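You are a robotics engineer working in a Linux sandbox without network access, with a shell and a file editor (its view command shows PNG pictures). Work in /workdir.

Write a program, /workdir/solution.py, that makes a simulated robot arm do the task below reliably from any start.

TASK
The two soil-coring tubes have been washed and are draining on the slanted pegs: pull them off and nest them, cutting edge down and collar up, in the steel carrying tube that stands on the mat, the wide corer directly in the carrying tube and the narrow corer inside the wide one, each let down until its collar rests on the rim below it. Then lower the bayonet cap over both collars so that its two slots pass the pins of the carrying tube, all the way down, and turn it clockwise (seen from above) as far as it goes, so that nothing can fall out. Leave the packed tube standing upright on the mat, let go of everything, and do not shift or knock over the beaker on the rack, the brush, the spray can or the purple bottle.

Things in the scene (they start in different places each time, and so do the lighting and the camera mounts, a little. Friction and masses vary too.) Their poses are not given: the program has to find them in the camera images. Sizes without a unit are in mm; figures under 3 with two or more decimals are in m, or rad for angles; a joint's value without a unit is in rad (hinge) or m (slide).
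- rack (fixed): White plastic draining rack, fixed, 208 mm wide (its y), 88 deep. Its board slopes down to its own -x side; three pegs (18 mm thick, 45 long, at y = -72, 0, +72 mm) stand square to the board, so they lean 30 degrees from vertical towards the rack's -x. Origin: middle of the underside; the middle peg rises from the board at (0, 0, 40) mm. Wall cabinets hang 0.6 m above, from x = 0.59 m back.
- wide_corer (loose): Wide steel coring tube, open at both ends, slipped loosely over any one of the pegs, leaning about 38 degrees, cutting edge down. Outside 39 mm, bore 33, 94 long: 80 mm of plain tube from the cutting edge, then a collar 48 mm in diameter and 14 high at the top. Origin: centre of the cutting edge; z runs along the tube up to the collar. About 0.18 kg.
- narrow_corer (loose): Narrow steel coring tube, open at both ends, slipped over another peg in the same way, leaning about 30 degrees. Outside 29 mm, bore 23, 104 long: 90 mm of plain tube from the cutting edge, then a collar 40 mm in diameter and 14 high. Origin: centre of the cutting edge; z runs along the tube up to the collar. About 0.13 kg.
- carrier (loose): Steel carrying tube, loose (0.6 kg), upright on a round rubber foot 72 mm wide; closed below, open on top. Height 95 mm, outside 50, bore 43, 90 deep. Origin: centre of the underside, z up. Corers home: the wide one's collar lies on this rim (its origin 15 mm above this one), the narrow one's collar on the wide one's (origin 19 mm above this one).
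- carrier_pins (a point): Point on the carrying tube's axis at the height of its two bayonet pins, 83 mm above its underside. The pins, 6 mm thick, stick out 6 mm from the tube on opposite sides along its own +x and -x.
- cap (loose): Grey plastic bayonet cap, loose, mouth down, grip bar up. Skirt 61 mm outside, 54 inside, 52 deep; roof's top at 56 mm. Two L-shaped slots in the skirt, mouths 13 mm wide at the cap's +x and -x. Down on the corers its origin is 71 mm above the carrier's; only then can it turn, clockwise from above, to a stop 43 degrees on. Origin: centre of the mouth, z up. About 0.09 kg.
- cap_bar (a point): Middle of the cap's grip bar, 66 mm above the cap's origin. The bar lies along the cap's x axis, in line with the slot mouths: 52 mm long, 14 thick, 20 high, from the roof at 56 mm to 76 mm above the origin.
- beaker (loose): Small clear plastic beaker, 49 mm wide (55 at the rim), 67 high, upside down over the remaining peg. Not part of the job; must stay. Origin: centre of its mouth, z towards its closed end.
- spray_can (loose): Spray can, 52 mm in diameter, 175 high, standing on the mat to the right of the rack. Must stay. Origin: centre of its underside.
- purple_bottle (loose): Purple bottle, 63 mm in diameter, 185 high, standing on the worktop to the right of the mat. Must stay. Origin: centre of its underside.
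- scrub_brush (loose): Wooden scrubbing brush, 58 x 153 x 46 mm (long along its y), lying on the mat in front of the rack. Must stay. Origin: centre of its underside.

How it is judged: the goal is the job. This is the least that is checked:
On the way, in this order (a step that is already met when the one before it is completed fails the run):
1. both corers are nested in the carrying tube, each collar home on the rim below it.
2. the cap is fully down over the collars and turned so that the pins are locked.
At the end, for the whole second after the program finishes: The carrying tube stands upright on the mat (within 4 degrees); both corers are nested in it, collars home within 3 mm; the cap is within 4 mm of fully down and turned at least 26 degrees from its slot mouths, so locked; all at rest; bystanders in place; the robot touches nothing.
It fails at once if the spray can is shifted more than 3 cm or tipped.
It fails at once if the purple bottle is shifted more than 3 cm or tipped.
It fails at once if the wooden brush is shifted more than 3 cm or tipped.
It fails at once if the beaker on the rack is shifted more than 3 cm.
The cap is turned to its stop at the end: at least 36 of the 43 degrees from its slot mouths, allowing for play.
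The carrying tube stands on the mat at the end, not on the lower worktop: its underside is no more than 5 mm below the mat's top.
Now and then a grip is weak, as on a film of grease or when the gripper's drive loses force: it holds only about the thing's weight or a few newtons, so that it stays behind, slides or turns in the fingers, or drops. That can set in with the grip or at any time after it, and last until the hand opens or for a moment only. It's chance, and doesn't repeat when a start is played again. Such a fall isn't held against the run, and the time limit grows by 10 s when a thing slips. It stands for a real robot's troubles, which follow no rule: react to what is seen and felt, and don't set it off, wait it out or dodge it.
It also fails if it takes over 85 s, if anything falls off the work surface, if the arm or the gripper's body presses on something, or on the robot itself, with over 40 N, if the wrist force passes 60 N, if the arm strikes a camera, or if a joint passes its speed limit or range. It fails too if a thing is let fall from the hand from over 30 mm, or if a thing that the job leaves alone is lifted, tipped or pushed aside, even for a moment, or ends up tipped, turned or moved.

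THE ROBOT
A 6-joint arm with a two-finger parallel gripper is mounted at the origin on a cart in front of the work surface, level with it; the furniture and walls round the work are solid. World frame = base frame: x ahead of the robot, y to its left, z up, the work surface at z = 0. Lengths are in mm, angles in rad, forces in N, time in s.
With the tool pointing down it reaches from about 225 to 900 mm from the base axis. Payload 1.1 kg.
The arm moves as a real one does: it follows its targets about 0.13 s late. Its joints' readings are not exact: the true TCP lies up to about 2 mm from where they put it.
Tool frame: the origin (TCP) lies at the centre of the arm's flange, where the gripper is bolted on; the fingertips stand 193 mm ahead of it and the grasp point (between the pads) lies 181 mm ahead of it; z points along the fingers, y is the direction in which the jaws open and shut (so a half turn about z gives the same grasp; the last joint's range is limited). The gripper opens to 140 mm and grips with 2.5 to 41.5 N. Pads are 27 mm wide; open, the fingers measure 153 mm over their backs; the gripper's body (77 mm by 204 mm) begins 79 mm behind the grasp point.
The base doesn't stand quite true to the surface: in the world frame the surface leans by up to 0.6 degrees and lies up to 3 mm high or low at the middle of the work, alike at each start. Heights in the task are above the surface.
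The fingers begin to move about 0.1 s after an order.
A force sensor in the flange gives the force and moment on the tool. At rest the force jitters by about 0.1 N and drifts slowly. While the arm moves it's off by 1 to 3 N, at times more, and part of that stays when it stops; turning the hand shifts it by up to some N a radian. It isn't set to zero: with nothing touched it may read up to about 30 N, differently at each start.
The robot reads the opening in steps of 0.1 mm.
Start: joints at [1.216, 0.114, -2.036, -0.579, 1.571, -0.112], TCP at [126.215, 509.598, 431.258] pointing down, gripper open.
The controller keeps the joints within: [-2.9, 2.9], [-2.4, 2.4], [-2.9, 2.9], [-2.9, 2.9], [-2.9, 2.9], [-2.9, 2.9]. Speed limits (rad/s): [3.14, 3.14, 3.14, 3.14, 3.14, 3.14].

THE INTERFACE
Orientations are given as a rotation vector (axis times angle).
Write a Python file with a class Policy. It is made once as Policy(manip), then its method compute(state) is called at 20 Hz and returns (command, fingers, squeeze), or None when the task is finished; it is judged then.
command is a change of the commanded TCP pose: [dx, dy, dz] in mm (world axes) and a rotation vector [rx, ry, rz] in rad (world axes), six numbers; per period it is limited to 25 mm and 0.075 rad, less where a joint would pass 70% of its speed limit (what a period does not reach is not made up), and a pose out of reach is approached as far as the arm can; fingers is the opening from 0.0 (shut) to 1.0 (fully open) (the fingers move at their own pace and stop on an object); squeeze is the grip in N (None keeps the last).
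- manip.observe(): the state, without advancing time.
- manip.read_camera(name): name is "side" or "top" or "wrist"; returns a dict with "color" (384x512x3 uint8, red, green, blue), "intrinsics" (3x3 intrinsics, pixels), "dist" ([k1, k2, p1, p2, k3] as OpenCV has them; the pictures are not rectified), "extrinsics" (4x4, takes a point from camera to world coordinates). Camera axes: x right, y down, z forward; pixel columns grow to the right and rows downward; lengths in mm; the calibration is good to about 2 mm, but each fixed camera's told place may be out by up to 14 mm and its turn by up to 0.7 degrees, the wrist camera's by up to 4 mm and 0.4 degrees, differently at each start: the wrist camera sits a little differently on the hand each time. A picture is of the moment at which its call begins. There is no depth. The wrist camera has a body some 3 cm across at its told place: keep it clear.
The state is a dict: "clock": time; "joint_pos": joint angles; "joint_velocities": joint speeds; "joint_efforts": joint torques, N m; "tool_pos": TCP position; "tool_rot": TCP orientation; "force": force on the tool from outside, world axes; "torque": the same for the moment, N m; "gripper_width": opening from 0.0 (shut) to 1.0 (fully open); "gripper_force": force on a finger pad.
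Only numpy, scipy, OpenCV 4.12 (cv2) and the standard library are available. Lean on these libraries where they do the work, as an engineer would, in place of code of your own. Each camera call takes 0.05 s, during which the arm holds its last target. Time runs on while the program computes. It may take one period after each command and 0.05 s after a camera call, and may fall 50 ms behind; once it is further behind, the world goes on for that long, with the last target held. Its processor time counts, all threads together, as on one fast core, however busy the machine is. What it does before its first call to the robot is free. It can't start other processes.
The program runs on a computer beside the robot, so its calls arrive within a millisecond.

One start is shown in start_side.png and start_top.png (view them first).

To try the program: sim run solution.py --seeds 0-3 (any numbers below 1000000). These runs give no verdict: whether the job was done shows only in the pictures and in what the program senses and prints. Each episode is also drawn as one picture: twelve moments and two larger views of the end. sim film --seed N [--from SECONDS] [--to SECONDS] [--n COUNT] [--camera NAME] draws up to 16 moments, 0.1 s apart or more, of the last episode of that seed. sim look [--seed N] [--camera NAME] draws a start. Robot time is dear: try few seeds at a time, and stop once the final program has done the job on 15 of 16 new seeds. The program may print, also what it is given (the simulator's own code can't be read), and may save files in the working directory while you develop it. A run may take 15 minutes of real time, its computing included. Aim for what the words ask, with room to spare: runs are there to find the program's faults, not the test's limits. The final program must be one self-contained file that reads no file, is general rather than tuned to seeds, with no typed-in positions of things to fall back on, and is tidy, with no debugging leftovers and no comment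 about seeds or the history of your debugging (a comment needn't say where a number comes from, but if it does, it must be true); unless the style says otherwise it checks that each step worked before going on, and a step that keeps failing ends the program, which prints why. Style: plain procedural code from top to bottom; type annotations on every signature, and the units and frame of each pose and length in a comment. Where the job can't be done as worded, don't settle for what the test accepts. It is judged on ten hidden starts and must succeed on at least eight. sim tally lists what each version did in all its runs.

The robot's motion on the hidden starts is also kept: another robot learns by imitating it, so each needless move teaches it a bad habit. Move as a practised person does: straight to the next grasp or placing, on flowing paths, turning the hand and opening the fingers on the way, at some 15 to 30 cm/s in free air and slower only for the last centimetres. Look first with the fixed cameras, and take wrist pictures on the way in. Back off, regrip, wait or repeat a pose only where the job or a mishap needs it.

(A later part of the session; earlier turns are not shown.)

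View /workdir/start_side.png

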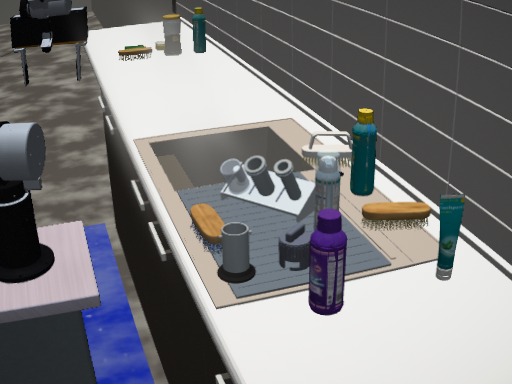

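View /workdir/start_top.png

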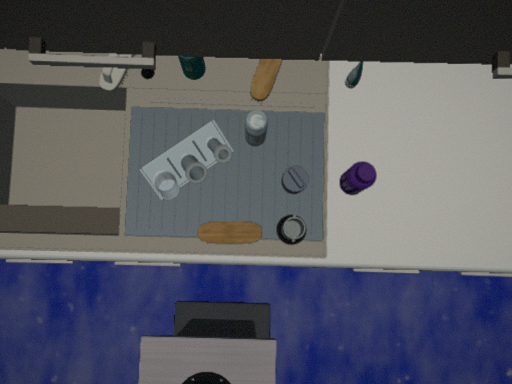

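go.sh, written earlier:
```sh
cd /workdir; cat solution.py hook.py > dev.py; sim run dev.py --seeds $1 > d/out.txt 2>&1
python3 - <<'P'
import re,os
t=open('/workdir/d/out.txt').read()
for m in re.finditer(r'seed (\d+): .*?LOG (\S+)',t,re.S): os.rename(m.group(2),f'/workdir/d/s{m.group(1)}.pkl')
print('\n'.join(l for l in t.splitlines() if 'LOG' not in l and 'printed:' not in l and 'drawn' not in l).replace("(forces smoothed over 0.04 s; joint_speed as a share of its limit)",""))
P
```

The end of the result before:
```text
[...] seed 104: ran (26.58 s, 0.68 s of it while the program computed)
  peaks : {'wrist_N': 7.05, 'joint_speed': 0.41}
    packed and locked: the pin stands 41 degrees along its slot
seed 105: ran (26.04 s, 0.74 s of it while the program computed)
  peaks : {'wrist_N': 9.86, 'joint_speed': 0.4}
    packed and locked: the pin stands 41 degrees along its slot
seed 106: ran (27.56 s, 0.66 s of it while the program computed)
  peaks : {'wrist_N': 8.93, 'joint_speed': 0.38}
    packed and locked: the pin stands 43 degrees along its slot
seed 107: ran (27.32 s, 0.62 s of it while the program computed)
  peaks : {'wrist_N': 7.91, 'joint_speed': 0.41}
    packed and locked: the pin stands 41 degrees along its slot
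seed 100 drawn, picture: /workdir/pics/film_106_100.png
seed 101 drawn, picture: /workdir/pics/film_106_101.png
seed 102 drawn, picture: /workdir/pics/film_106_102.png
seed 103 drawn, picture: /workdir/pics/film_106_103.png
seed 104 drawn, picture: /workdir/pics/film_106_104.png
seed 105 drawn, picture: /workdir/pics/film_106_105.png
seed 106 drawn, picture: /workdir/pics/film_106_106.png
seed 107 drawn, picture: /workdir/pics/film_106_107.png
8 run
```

```bash
cd /workdir && sim film --seed 102 --from 11.5 --to 22.5 --n 12 --camera wrist; ls -t pics | head -1
```

```text
picture: /workdir/pics/part_0_102.png
part_0_102.png
```

View /workdir/pics/part_0_102.png

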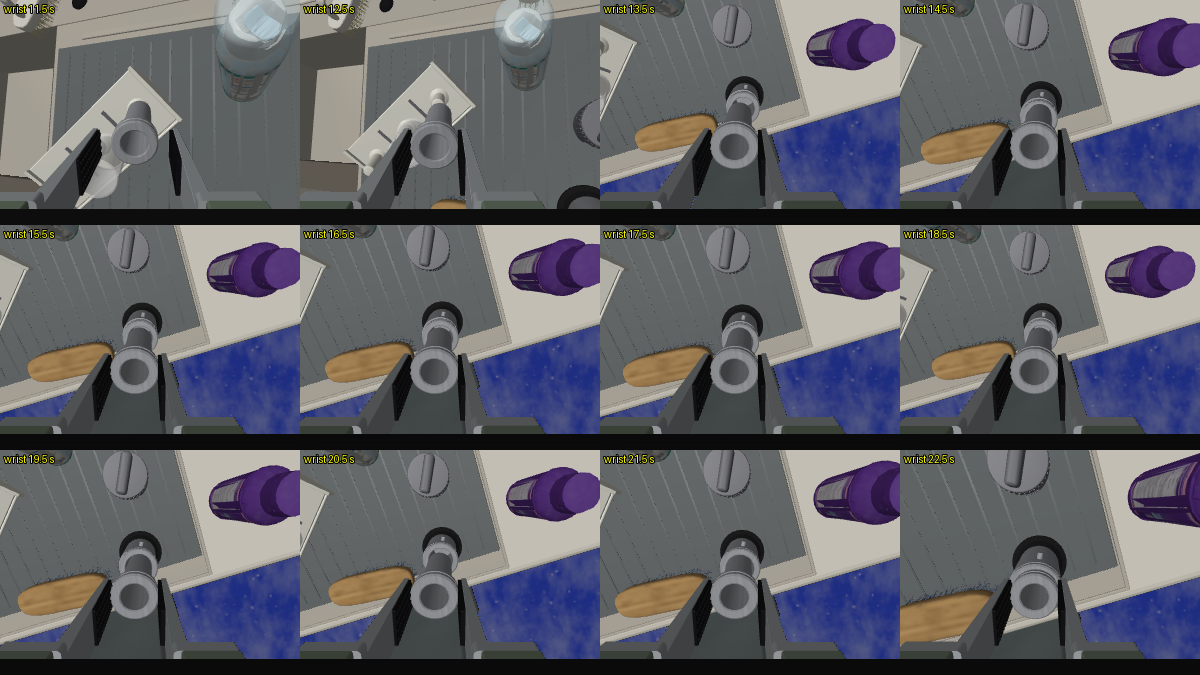

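```bash
cd /workdir && rm -f d/used_*; bash go.sh 102; python3 an.py fits 102 5 17
```

View /workdir/d/a.png

```text
seed 102: ran (25.65 s, 0.6 s of it while the program computed)
  peaks : {'wrist_N': 11.3, 'joint_speed': 0.47}
    12.3 held narrow corer moved 4.4 deg 0.5 mm [  0.   -0.2 181.5]
    pin 46
    packed and locked: the pin stands 46 degrees along its slot
    DONE at 24.3
1 run
 5.08 measure_held   n1 [ -0.5  -0.  182.2] axis [0.6 0.3] yaw -15.0 d [-0.4 -0.1 -0.1] score 0.88
 6.08 measure_held   n1 [ -0.7  -0.1 182.1] axis [0.3 0.2] yaw -15.0 d [-0.2 -0.1 -0.2] score 0.91
 6.08 measure_socket n1 [ 419.5 -168.2  102.9] axis [0. 0.] yaw 0.0 d [0.5 0.1 0.4] score 0.84
 6.68 measure_held   n1 [ -0.8  -0.1 182. ] axis [0.2 0.2] yaw -15.0 d [-0.1 -0.  -0. ] score 0.94
 6.68 measure_socket n1 [ 420.9 -168.   102.9] axis [0. 0.] yaw 0.0 d [-0.6  0.2  0. ] score 0.88
 9.13 measure_on_car n1 [ 420.8 -168.4  117. ] axis [0. 0.] yaw 0.0 d [-0.  -0.3  0.1] score 0.83
 9.13 measure_on_car n1 [ 424.5 -169.9  126.4] axis [0. 0.] yaw 0.0 d [ 0.6 -0.4 -0.5] score 0.72
 9.13 note_packed    n1 [ 421.3 -167.5  102.9] axis [0. 0.] yaw 0.0 d [0.4 0.5 0. ] score 0.98
10.08 measure        n1 [537.7  -4.6 135.8] axis [-21.7 -19.2] yaw 41.5 d [0.2 0.1 0.2] score 0.75
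10.43 measure        n2 [537.9  -4.2 135.6] axis [-21.7 -19.2] yaw 41.5 d [ 0.2 -0.6 -0.2] score 0.80
11.58 measure_held   n1 [ -0.2  -0.4 181.9] axis [ 1.  -0.4] yaw -45.0 d [-0.3  0.3 -0.1] score 0.83
12.33 measure_held   n1 [  0.   -0.2 181.5] axis [ 5.4 -0.7] yaw -45.1 d [ 0.2  0.2 -0.4] score 0.90
12.33 measure_socket n1 [ 419.5 -167.7  102.9] axis [0. 0.] yaw 0.0 d [ 0.2 -0.2  0. ] score 0.86
13.03 measure_held   n1 [  0.1  -0.2 181.6] axis [ 5.4 -0.6] yaw -45.1 d [ 0.1 -0.   0.1] score 0.93
13.03 measure_socket n1 [ 420.8 -168.   102.9] axis [0. 0.] yaw 0.0 d [-0.7 -0.3  0. ] score 0.81
15.63 measure_on_car n1 [ 420.1 -169.   131. ] axis [0. 0.] yaw 0.0 d [-0.7 -1.   0.1] score 0.77
15.63 measure_on_car n1 [ 422.8 -170.9  140.8] axis [0. 0.] yaw 0.0 d [ 0.4  0.1 -0.1] score 0.85
15.63 note_packed    n1 [ 421.2 -167.7  102.9] axis [0. 0.] yaw 0.0 d [0.4 0.3 0. ] score 0.98
15.63 measure_pins   n2 [ 420.2 -168.7  102.9] axis [0. 0.] yaw -23.9 d [ 0. -0. -0.] score 0.80
16.74 measure        n1 [ 538.  -187.3   63.6] axis [0. 0.] yaw -29.3 d [-0.5 -0.1  0.1] score 0.82
```

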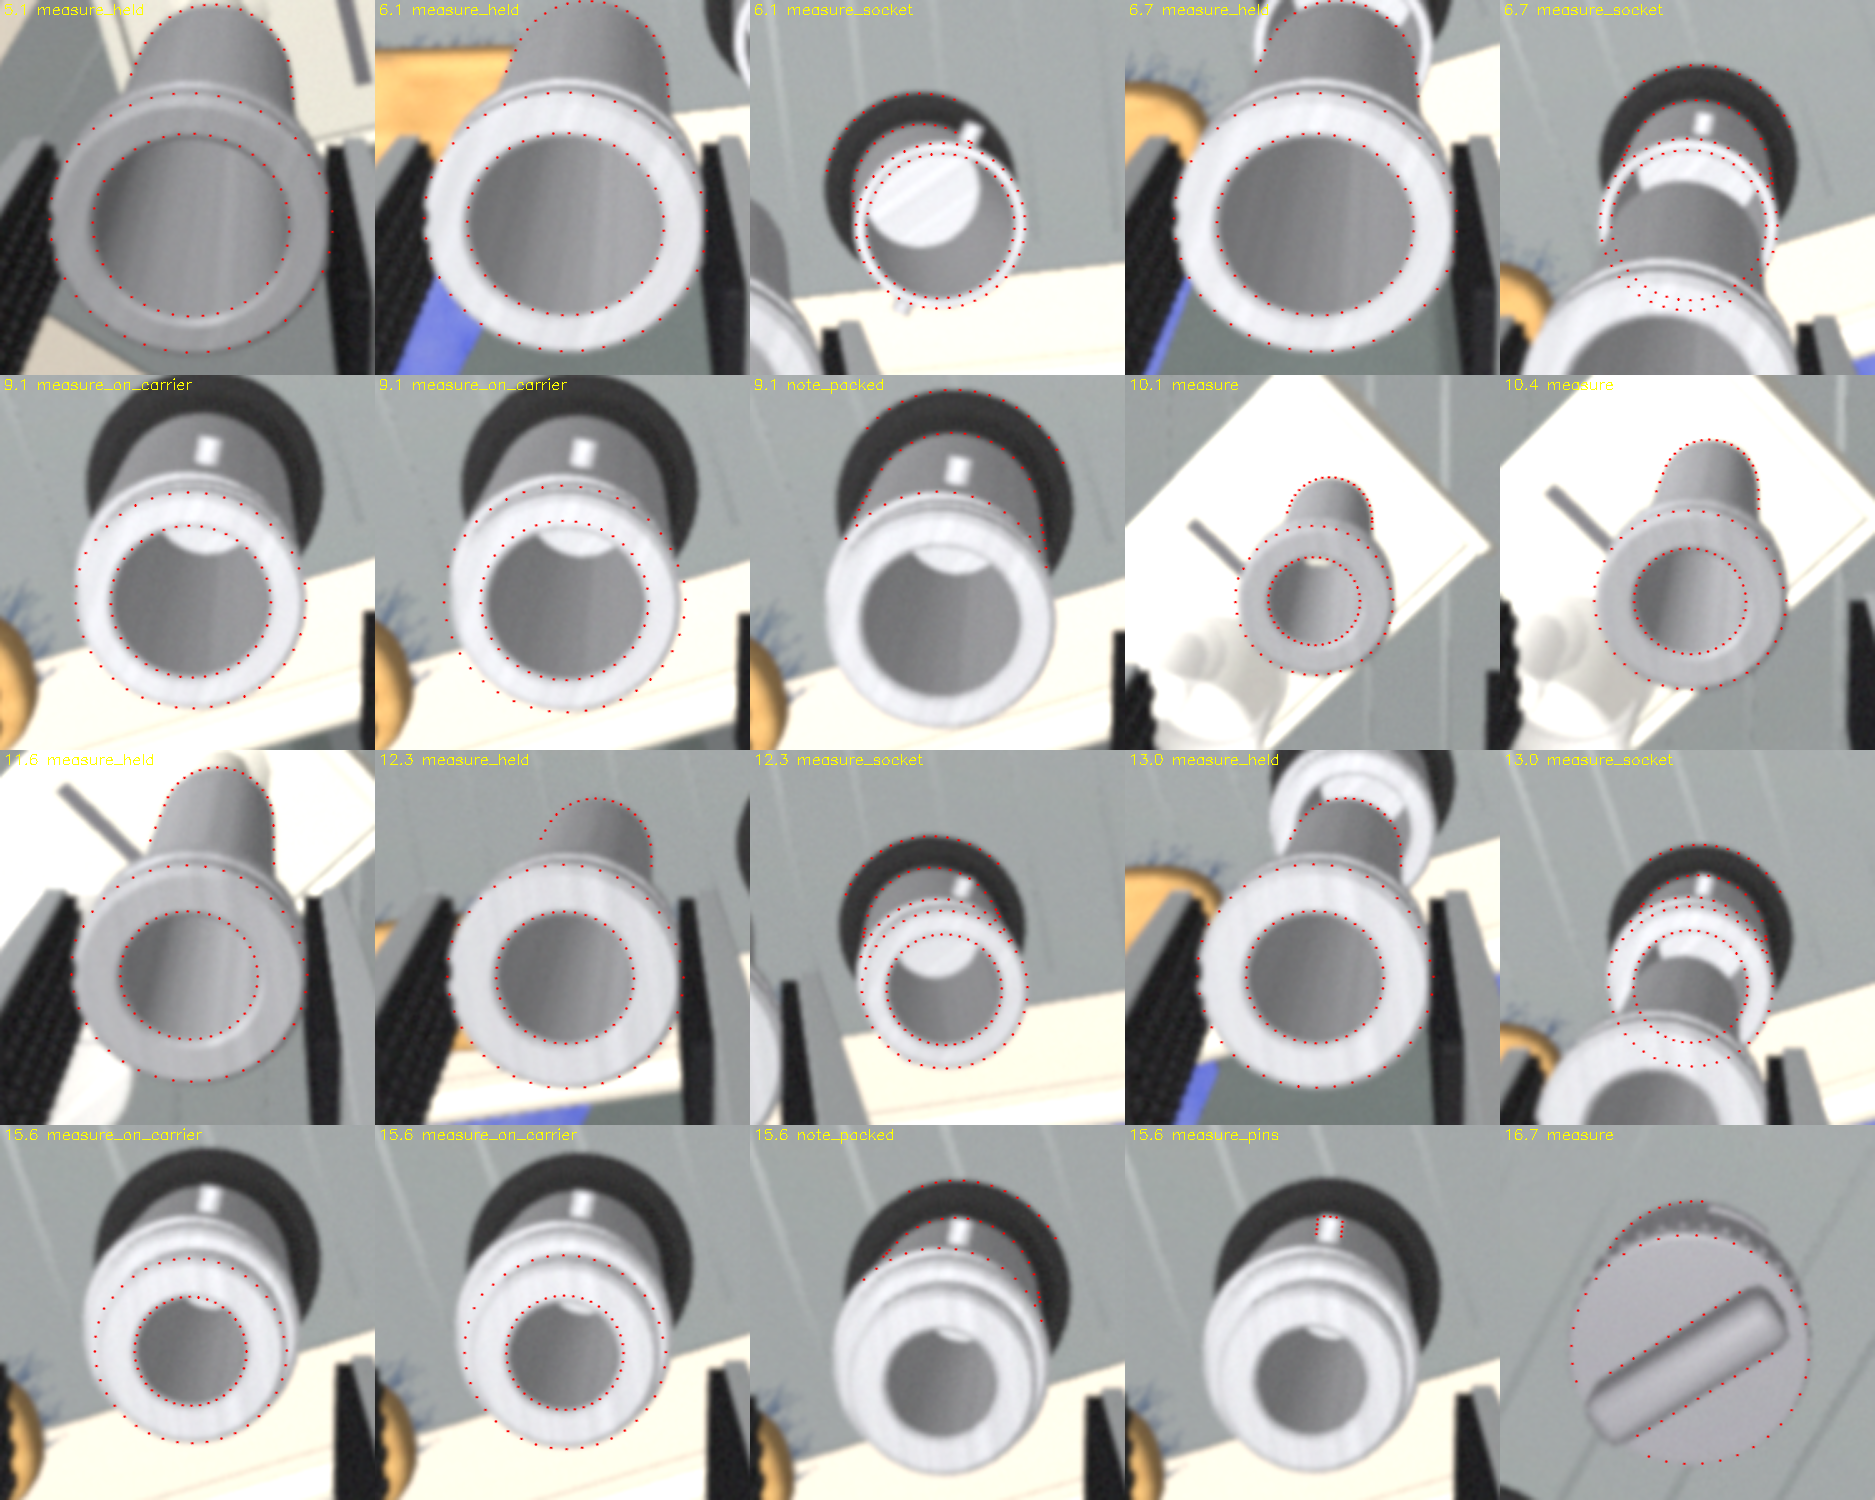

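```bash
cd /workdir && python3 an.py ticks 102 11.0 12.5; python3 an.py ticks 102 13.0 14.3; python3 an.py ticks 8 5.7 6.6
```

```text
11.03 [538.3  -4.3 136.9] [ 19.6 -22.3  -3.5] cmd- [-0.4  0.1 -1.3] F [ 15.5 -11.2  -2.1] M [-34.3  30.5 -11.9] w 38.6 g 40 pack/pack/pick/close_on/pause/command 0
11.08 [538.3  -4.3 136.9] [ 19.6 -22.3  -3.5] cmd- [-0.9 -0.3 -0.3] F [ 15.4 -11.6  -2.7] M [-37.8  32.7 -12. ] w 38.6 g 40 pack/pack/lift/glide/follow/command 3
11.13 [538.3  -4.3 136.9] [ 19.6 -22.3  -3.5] cmd- [-2.1 -1.4  2.6] F [ 15.5 -11.3  -2.4] M [-39.5  34.1 -12.5] w 38.6 g 40 pack/pack/lift/glide/follow/command 0
11.18 [538.3  -4.3 136.9] [ 19.6 -22.3  -3.5] cmd- [-4.  -3.1  7.1] F [ 15.9 -11.5  -3.3] M [-40.4  34.1 -13. ] w 38.6 g 40 pack/pack/lift/glide/follow/command 0
11.23 [538.1  -4.3 137.4] [ 19.6 -22.2  -3.5] cmd- [-6.2 -5.3 12.3] F [ 16.3 -11.   -4. ] M [-33.8  32.  -11.3] w 38.8 g 27 pack/pack/lift/glide/follow/command 0
11.28 [537.1  -4.7 139.1] [ 19.7 -22.1  -3.5] cmd- [-8.1 -7.4 17.2] F [ 16.3 -10.4  -4.6] M [-33.1  29.9 -11.4] w 38.9 g 23 pack/pack/lift/glide/follow/command 0
11.33 [535.5  -5.9 142.5] [ 19.7 -22.1  -3.5] cmd- [-9.5 -8.9 21.1] F [ 15.7 -10.1  -4.2] M [-32.6  30.3 -11.8] w 38.9 g 22 pack/pack/lift/glide/follow/command 0
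11.38 [533.4  -7.7 147.6] [ 19.7 -22.1  -3.5] cmd- [-10.6  -9.9  23.6] F [ 15.5 -10.5  -4.3] M [-33.2  33.3 -10.7] w 38.9 g 22 pack/pack/lift/glide/follow/command 0
11.43 [530.9 -10.  153.8] [ 19.7 -22.1  -3.5] cmd- [-11.4 -10.5  24.9] F [ 17.  -10.3  -4.2] M [-36.5  36.3 -10.3] w 38.9 g 22 pack/pack/lift/glide/follow/command 0
11.48 [528.2 -12.7 160.8] [ 19.7 -22.1  -3.4] cmd- [-11.7 -10.7  25.3] F [ 15.3 -10.1  -3.3] M [-36.   35.4 -11. ] w 38.9 g 22 pack/pack/lift/glide/follow/command 0
11.53 [525.2 -15.4 168.3] [ 19.7 -22.2  -3.4] cmd- [-16.5 -16.3  32.3] F [ 16.8 -11.   -3.3] M [-36.3  34.8 -10. ] w 38.9 g 22 pack/pack/put_in/follow/command 34
11.63 [520.1 -20.8 183.1] [ 19.6 -22.4  -3.4] cmd- [-16.  -17.   24.6] F [ 15.9 -10.5  -2.3] M [-33.7  29.1 -11.7] w 38.9 g 22 pack/pack/put_in/follow/command 0
11.68 [516.5 -23.6 188.1] [ 19.5 -22.1  -3.5] cmd- [-17.6 -21.3  26.3] F [ 16.6 -10.4  -4.8] M [-32.6  32.3 -10.4] w 38.6 g 40 pack/pack/put_in/follow/command 0
11.73 [511.1 -28.2 194.1] [ 19.3 -21.4  -3.9] cmd- [-17.8 -24.7  26.8] F [ 15.2 -10.8  -5.6] M [-37.8  46.8  -7.2] w 38.6 g 40 pack/pack/put_in/follow/command 0
11.78 [506. -34. 202.] [ 18.7 -20.9  -4.3] cmd- [-18.6 -27.5  25.2] F [ 15.7 -11.3  -4.2] M [-34.1  39.   -7.4] w 38.6 g 40 pack/pack/put_in/follow/command 0
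11.83 [501.2 -40.8 210. ] [ 18.  -20.3  -4.8] cmd- [-19.9 -29.9  23.1] F [16.1 -9.  -3.7] M [-33.2  34.6  -9.5] w 38.6 g 40 pack/pack/put_in/follow/command 0
11.88 [496.1 -48.4 217.4] [ 17.1 -19.4  -5.5] cmd- [-21.  -31.9  21.3] F [14.8 -9.5 -4.4] M [-30.8  33.4  -8.4] w 38.6 g 40 pack/pack/put_in/follow/command 0
11.93 [490.5 -56.7 224. ] [ 16.  -18.4  -6.2] cmd- [-21.7 -33.5  19.7] F [ 15.8 -10.4  -5.4] M [-30.5  31.9  -9.8] w 38.6 g 40 pack/pack/put_in/follow/command 0
11.98 [484.6 -65.6 230.2] [ 14.9 -17.2  -7.1] cmd- [-22.1 -34.6  18.2] F [ 16.5 -10.1  -6. ] M [-29.1  29.8  -8.9] w 38.6 g 40 pack/pack/put_in/follow/command 0
12.03 [478.6 -74.9 236.1] [ 13.6 -15.9  -8.1] cmd- [-22.2 -35.1  16.5] F [ 16.3 -10.4  -4.1] M [-27.6  27.4  -8.5] w 38.6 g 40 pack/pack/put_in/follow/command 0
12.08 [472.5 -84.5 241.5] [ 12.3 -14.5  -9. ] cmd- [-22.  -35.1  14.8] F [14.7 -9.5 -3.6] M [-26.6  25.5  -9.5] w 38.6 g 40 pack/pack/put_in/follow/command 0
12.13 [466.4 -94.2 246.5] [ 10.9 -13.  -10.1] cmd- [-21.5 -34.5  12.8] F [ 16.6 -11.4  -3. ] M [-23.2  22.7  -8.4] w 38.6 g 40 pack/pack/put_in/follow/command 0
12.18 [ 460.3 -104.   251. ] [  9.5 -11.6 -11.1] cmd- [-20.7 -33.4  10.8] F [ 15.9 -11.9  -3.1] M [-22.3  19.8  -8.6] w 38.6 g 40 pack/pack/put_in/follow/command 0
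12.23 [ 454.4 -113.5  254.9] [  8.1 -10.1 -12.2] cmd- [-19.5 -31.8   8.7] F [ 15.  -12.1  -4.5] M [-20.2  17.2  -8.1] w 38.6 g 40 pack/pack/put_in/follow/command 0
12.28 [ 448.7 -122.8  258.3] [  6.7  -8.6 -13.2] cmd- [-21.4 -34.6   7.4] F [ 15.2 -11.1  -3.7] M [-18.6  14.2  -8.6] w 38.6 g 40 pack/pack/put_in/glide/follow/command 34
12.38 [ 439.6 -138.   263.3] [  4.5  -6.3 -14.9] cmd- [-15.  -23.5   2.8] F [ 16.5 -11.6  -3.3] M [-11.8   5.6  -7.6] w 38.6 g 40 pack/pack/put_in/glide/follow/command 0
12.43 [ 435.6 -144.4  264.5] [  3.5  -5.4 -15.7] cmd- [-13.2 -20.1   1.5] F [ 16.6 -11.   -4.5] M [-12.1   2.8  -5.6] w 38.6 g 40 pack/pack/put_in/glide/follow/command 0
12.48 [ 431.3 -151.1  265.4] [  2.4  -4.6 -16.4] cmd- [-10.5 -15.5  -0.1] F [ 16.4 -11.9  -2.8] M [-15.1   7.9  -6.4] w 38.6 g 40 pack/pack/put_in/glide/follow/command 0
13.08 [ 419.3 -168.2  244.5] [ -1.1  -5.4 -18.5] cmd- [ 0.9 -0.8 -6.5] F [ 15.9 -11.2  -4.1] M [-1.9  8.2 -5.9] w 38.6 g 40 pack/pack/put_in/lower/command 0
13.13 [ 419.5 -168.4  243. ] [ -1.1  -5.4 -18.5] cmd- [ 0.7 -0.6 -7.3] F [ 15.5 -11.3  -3.3] M [-1.3  8.4 -5.9] w 38.6 g 40 pack/pack/put_in/lower/command 0
13.18 [ 420.1 -168.8  241.7] [ -1.2  -5.5 -18.5] cmd- [ 0.  -0.1 -8.3] F [ 15.3 -11.3  -3.3] M [-3.1  4.8 -6.6] w 38.6 g 40 pack/pack/put_in/lower/command 0
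13.23 [ 420.6 -169.1  240. ] [ -1.2  -5.5 -18.5] cmd- [-0.6  0.3 -8.8] F [ 15.3 -11.1  -2.8] M [-3.6  4.4 -6.3] w 38.6 g 40 pack/pack/put_in/lower/command 0
13.28 [ 420.7 -169.2  237.8] [ -1.2  -5.5 -18.6] cmd- [-0.8  0.4 -8.8] F [ 15.8 -11.4  -2.5] M [-2.9  5.2 -6.1] w 38.6 g 40 pack/pack/put_in/lower/command 0
13.33 [ 420.6 -169.2  235.4] [ -1.2  -5.5 -18.6] cmd- [-0.8  0.4 -8.7] F [ 15.6 -11.4  -3.6] M [-2.8  6.4 -5.9] w 38.6 g 40 pack/pack/put_in/lower/command 0
13.38 [ 420.4 -169.1  233.1] [ -1.2  -5.4 -18.6] cmd- [-0.7  0.3 -8.6] F [ 15.7 -11.8  -3.4] M [-2.3  5.9 -5.7] w 38.6 g 40 pack/pack/put_in/lower/command 0
13.43 [ 420.3 -169.   230.8] [ -1.2  -5.4 -18.6] cmd- [-0.5  0.3 -8.5] F [ 16.5 -11.6  -4.2] M [-3.5  6.3 -5.5] w 38.6 g 40 pack/pack/put_in/lower/command 1
13.48 [ 420.2 -168.9  228.5] [ -1.2  -5.4 -18.6] cmd- [-0.4  0.2 -8.5] F [ 16.5 -11.6  -3.5] M [-2.7  6.5 -5.8] w 38.6 g 40 pack/pack/put_in/lower/command 0
13.53 [ 420.1 -168.9  226.3] [ -1.2  -5.4 -18.6] cmd- [-0.4  0.2 -8.6] F [ 15.9 -11.5  -3.4] M [-2.5  6.7 -6.4] w 38.6 g 40 pack/pack/put_in/lower/command 0
13.58 [ 420.1 -168.9  224.1] [ -1.2  -5.4 -18.6] cmd- [-0.4  0.2 -8.6] F [ 14.8 -11.2  -3.3] M [-2.6  6.5 -5.7] w 38.6 g 40 pack/pack/put_in/lower/command 0
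13.63 [ 420.1 -168.9  221.8] [ -1.2  -5.4 -18.6] cmd- [-0.4  0.2 -8.6] F [ 15.  -10.8  -3.4] M [-1.6  6.2 -5.7] w 38.6 g 40 pack/pack/put_in/lower/command 0
13.68 [ 420.1 -168.9  219.6] [ -1.2  -5.4 -18.6] cmd- [-0.4  0.2 -8.6] F [ 15.5 -11.4  -3.2] M [-2.2  5.7 -6.1] w 38.6 g 40 pack/pack/put_in/lower/command 1
13.73 [ 420.  -168.9  217.3] [ -1.2  -5.4 -18.6] cmd- [ -0.4   0.2 -10.1] F [ 15.6 -11.6  -3.4] M [-3.6  5.7 -6.3] w 38.6 g 40 pack/pack/put_in/lower/command 0
13.78 [ 420.  -168.9  215. ] [ -1.2  -5.4 -18.6] cmd- [ -0.4   0.2 -13.1] F [ 15.4 -11.7  -3.2] M [-1.8  5.9 -6.4] w 38.6 g 40 pack/pack/put_in/lower/command 0
13.83 [ 420.2 -168.9  212.6] [ -1.2  -5.5 -18.6] cmd- [ -0.6   0.2 -17.2] F [ 15.1 -11.8  -3.8] M [-2.1  7.2 -5.6] w 38.6 g 40 pack/pack/put_in/lower/command 0
13.88 [ 420.4 -169.   209.5] [ -1.2  -5.5 -18.5] cmd- [ -1.    0.3 -20.6] F [ 15.6 -11.1  -2.7] M [-2.6  5.6 -6.2] w 38.6 g 40 pack/pack/put_in/lower/command 0
13.93 [ 420.6 -169.   205.2] [ -1.3  -5.6 -18.5] cmd- [ -1.3   0.4 -22.7] F [ 16.6 -11.5  -2.4] M [-2.5  6.1 -6. ] w 38.6 g 40 pack/pack/put_in/lower/command 0
13.98 [ 420.5 -168.9  199.6] [ -1.3  -5.6 -18.5] cmd- [ -1.4   0.4 -23.6] F [ 16.3 -11.3  -3.4] M [-2.1  5.1 -5.9] w 38.6 g 40 pack/pack/put_in/lower/command 0
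14.03 [ 420.3 -168.8  193.3] [ -1.2  -5.5 -18.5] cmd- [ -1.2   0.3 -23.8] F [ 16.4 -11.7  -3.8] M [-2.9  6.  -7.2] w 38.6 g 40 pack/pack/put_in/lower/command 1
14.08 [ 420.1 -168.7  186.7] [ -1.2  -5.5 -18.5] cmd- [ -1.    0.1 -23.7] F [ 16.9 -10.6  -4.5] M [-2.   7.2 -5.9] w 38.6 g 40 pack/pack/put_in/lower/command 0
14.13 [ 419.9 -168.6  180. ] [ -1.2  -5.5 -18.5] cmd- [ -0.8  -0.  -23.6] F [ 16.4 -10.4  -2.9] M [-2.3  7.4 -6.7] w 38.6 g 40 pack/pack/put_in/lower/command 1
14.18 [ 419.8 -168.5  173.5] [ -1.2  -5.5 -18.5] cmd- [ -0.7  -0.1 -23.5] F [ 15.2 -11.7  -4.6] M [-2.7  6.1 -5.5] w 38.6 g 40 pack/pack/put_in/lower/command 0
14.23 [ 419.8 -168.5  167. ] [ -1.2  -5.5 -18.5] cmd- [ -0.7  -0.1 -22.2] F [ 15.7 -11.5  -3. ] M [-1.9  7.4 -5.6] w 38.6 g 40 pack/pack/put_in/lower/command 0
14.28 [ 419.8 -168.5  160.5] [ -1.2  -5.5 -18.5] cmd- [ -0.7  -0.1 -19.7] F [ 15.7 -10.   -3.9] M [-2.6  5.9 -6.1] w 38.6 g 40 pack/pack/put_in/lower/command 0
 5.74 [559.9  13.8 141.4] [ 23.5 -19.   97.2] cmd- [ -9.4 -12.7  24.8] F [0.2 0.5 8.3] M [-55.5  40.1   1. ] w 46.9 g 40 pack/lift/glide/follow 0
 5.79 [557.6  10.7 148.5] [ 23.5 -19.   97.2] cmd- [ -9.8 -12.9  25.1] F [2.4 1.8 8.5] M [-56.8  41.6   0.3] w 46.9 g 40 pack/lift/glide/follow 0
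 5.84 [555.1   7.4 155.9] [ 23.5 -19.1  97.2] cmd- [-11.8 -20.5  31.8] F [0.9 0.9 8.3] M [-55.6  41.7   2. ] w 46.9 g 40 pack/put_in/follow 41
 5.94 [550.7   1.2 170.5] [ 23.4 -19.3  97.2] cmd- [ -9.2 -22.4  23.9] F [ 1.   0.6 10. ] M [-50.3  36.7   2.6] w 46.9 g 40 pack/put_in/follow 0
 5.99 [547.8  -2.3 175.5] [ 23.3 -18.9  97.1] cmd- [ -7.5 -28.7  25.3] F [1.8 0.3 6.8] M [-49.6  41.9   2.7] w 46.9 g 40 pack/put_in/follow 0
 6.04 [544.1  -8.3 181.3] [ 22.9 -18.3  96.7] cmd- [ -4.7 -33.7  25.5] F [-1.   0.1  6.9] M [-55.5  51.6   6.2] w 46.9 g 40 pack/put_in/follow 0
 6.09 [541.9 -16.  189. ] [ 22.3 -17.8  96.3] cmd- [ -3.2 -37.9  23.4] F [-0.7 -0.2  8.7] M [-50.9  46.1   5.1] w 46.9 g 40 pack/put_in/follow 1
 6.14 [540.7 -25.2 196.7] [ 21.4 -17.2  95.7] cmd- [ -2.4 -41.5  20.8] F [0.1 0.  8.6] M [-48.2  41.2   2.9] w 46.9 g 40 pack/put_in/follow 0
 6.19 [539.8 -35.6 203.6] [ 20.3 -16.4  95. ] cmd- [ -1.7 -44.4  18.6] F [0.2 2.  9.9] M [-48.8  40.    2.6] w 46.9 g 40 pack/put_in/follow 0
 6.24 [539.2 -47.  209.7] [ 19.  -15.4  94.1] cmd- [ -1.  -46.6  16.8] F [-0.5  1.2 10.3] M [-46.9  38.8   1.8] w 46.9 g 40 pack/put_in/follow 0
 6.29 [538.7 -59.2 215.2] [ 17.6 -14.3  93.2] cmd- [ -0.4 -48.   15. ] F [0.4 0.5 8.8] M [-45.7  38.7   1.2] w 46.9 g 40 pack/put_in/follow 0
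 6.34 [538.5 -72.1 220.3] [ 16.1 -13.1  92.2] cmd- [  0.2 -48.6  13.2] F [2.3 2.5 9.6] M [-43.4  35.9   1.1] w 46.9 g 40 pack/put_in/follow 0
 6.39 [538.5 -85.3 224.8] [ 14.6 -11.8  91.1] cmd- [  0.6 -48.3  11.3] F [0.4 0.9 9.3] M [-41.7  35.7  -0.6] w 46.9 g 40 pack/put_in/follow 1
 6.44 [538.7 -98.7 228.9] [ 12.9 -10.4  90. ] cmd- [  0.9 -47.1   9.2] F [-0.  -0.2 10. ] M [-39.3  30.9   0. ] w 46.9 g 40 pack/put_in/follow 0
 6.49 [ 539.  -112.   232.7] [11.3 -9.1 88.9] cmd- [  1.2 -45.1   6.9] F [ 0.6  0.1 10.8] M [-38.1  30.1   0.3] w 46.9 g 40 pack/put_in/follow 0
 6.54 [ 539.4 -125.   236.1] [ 9.7 -7.8 87.8] cmd- [  0.8 -50.5   5. ] F [ 0.4 -0.3  9.3] M [-36.8  27.7  -0.6] w 46.9 g 40 pack/put_in/glide/follow 41
```

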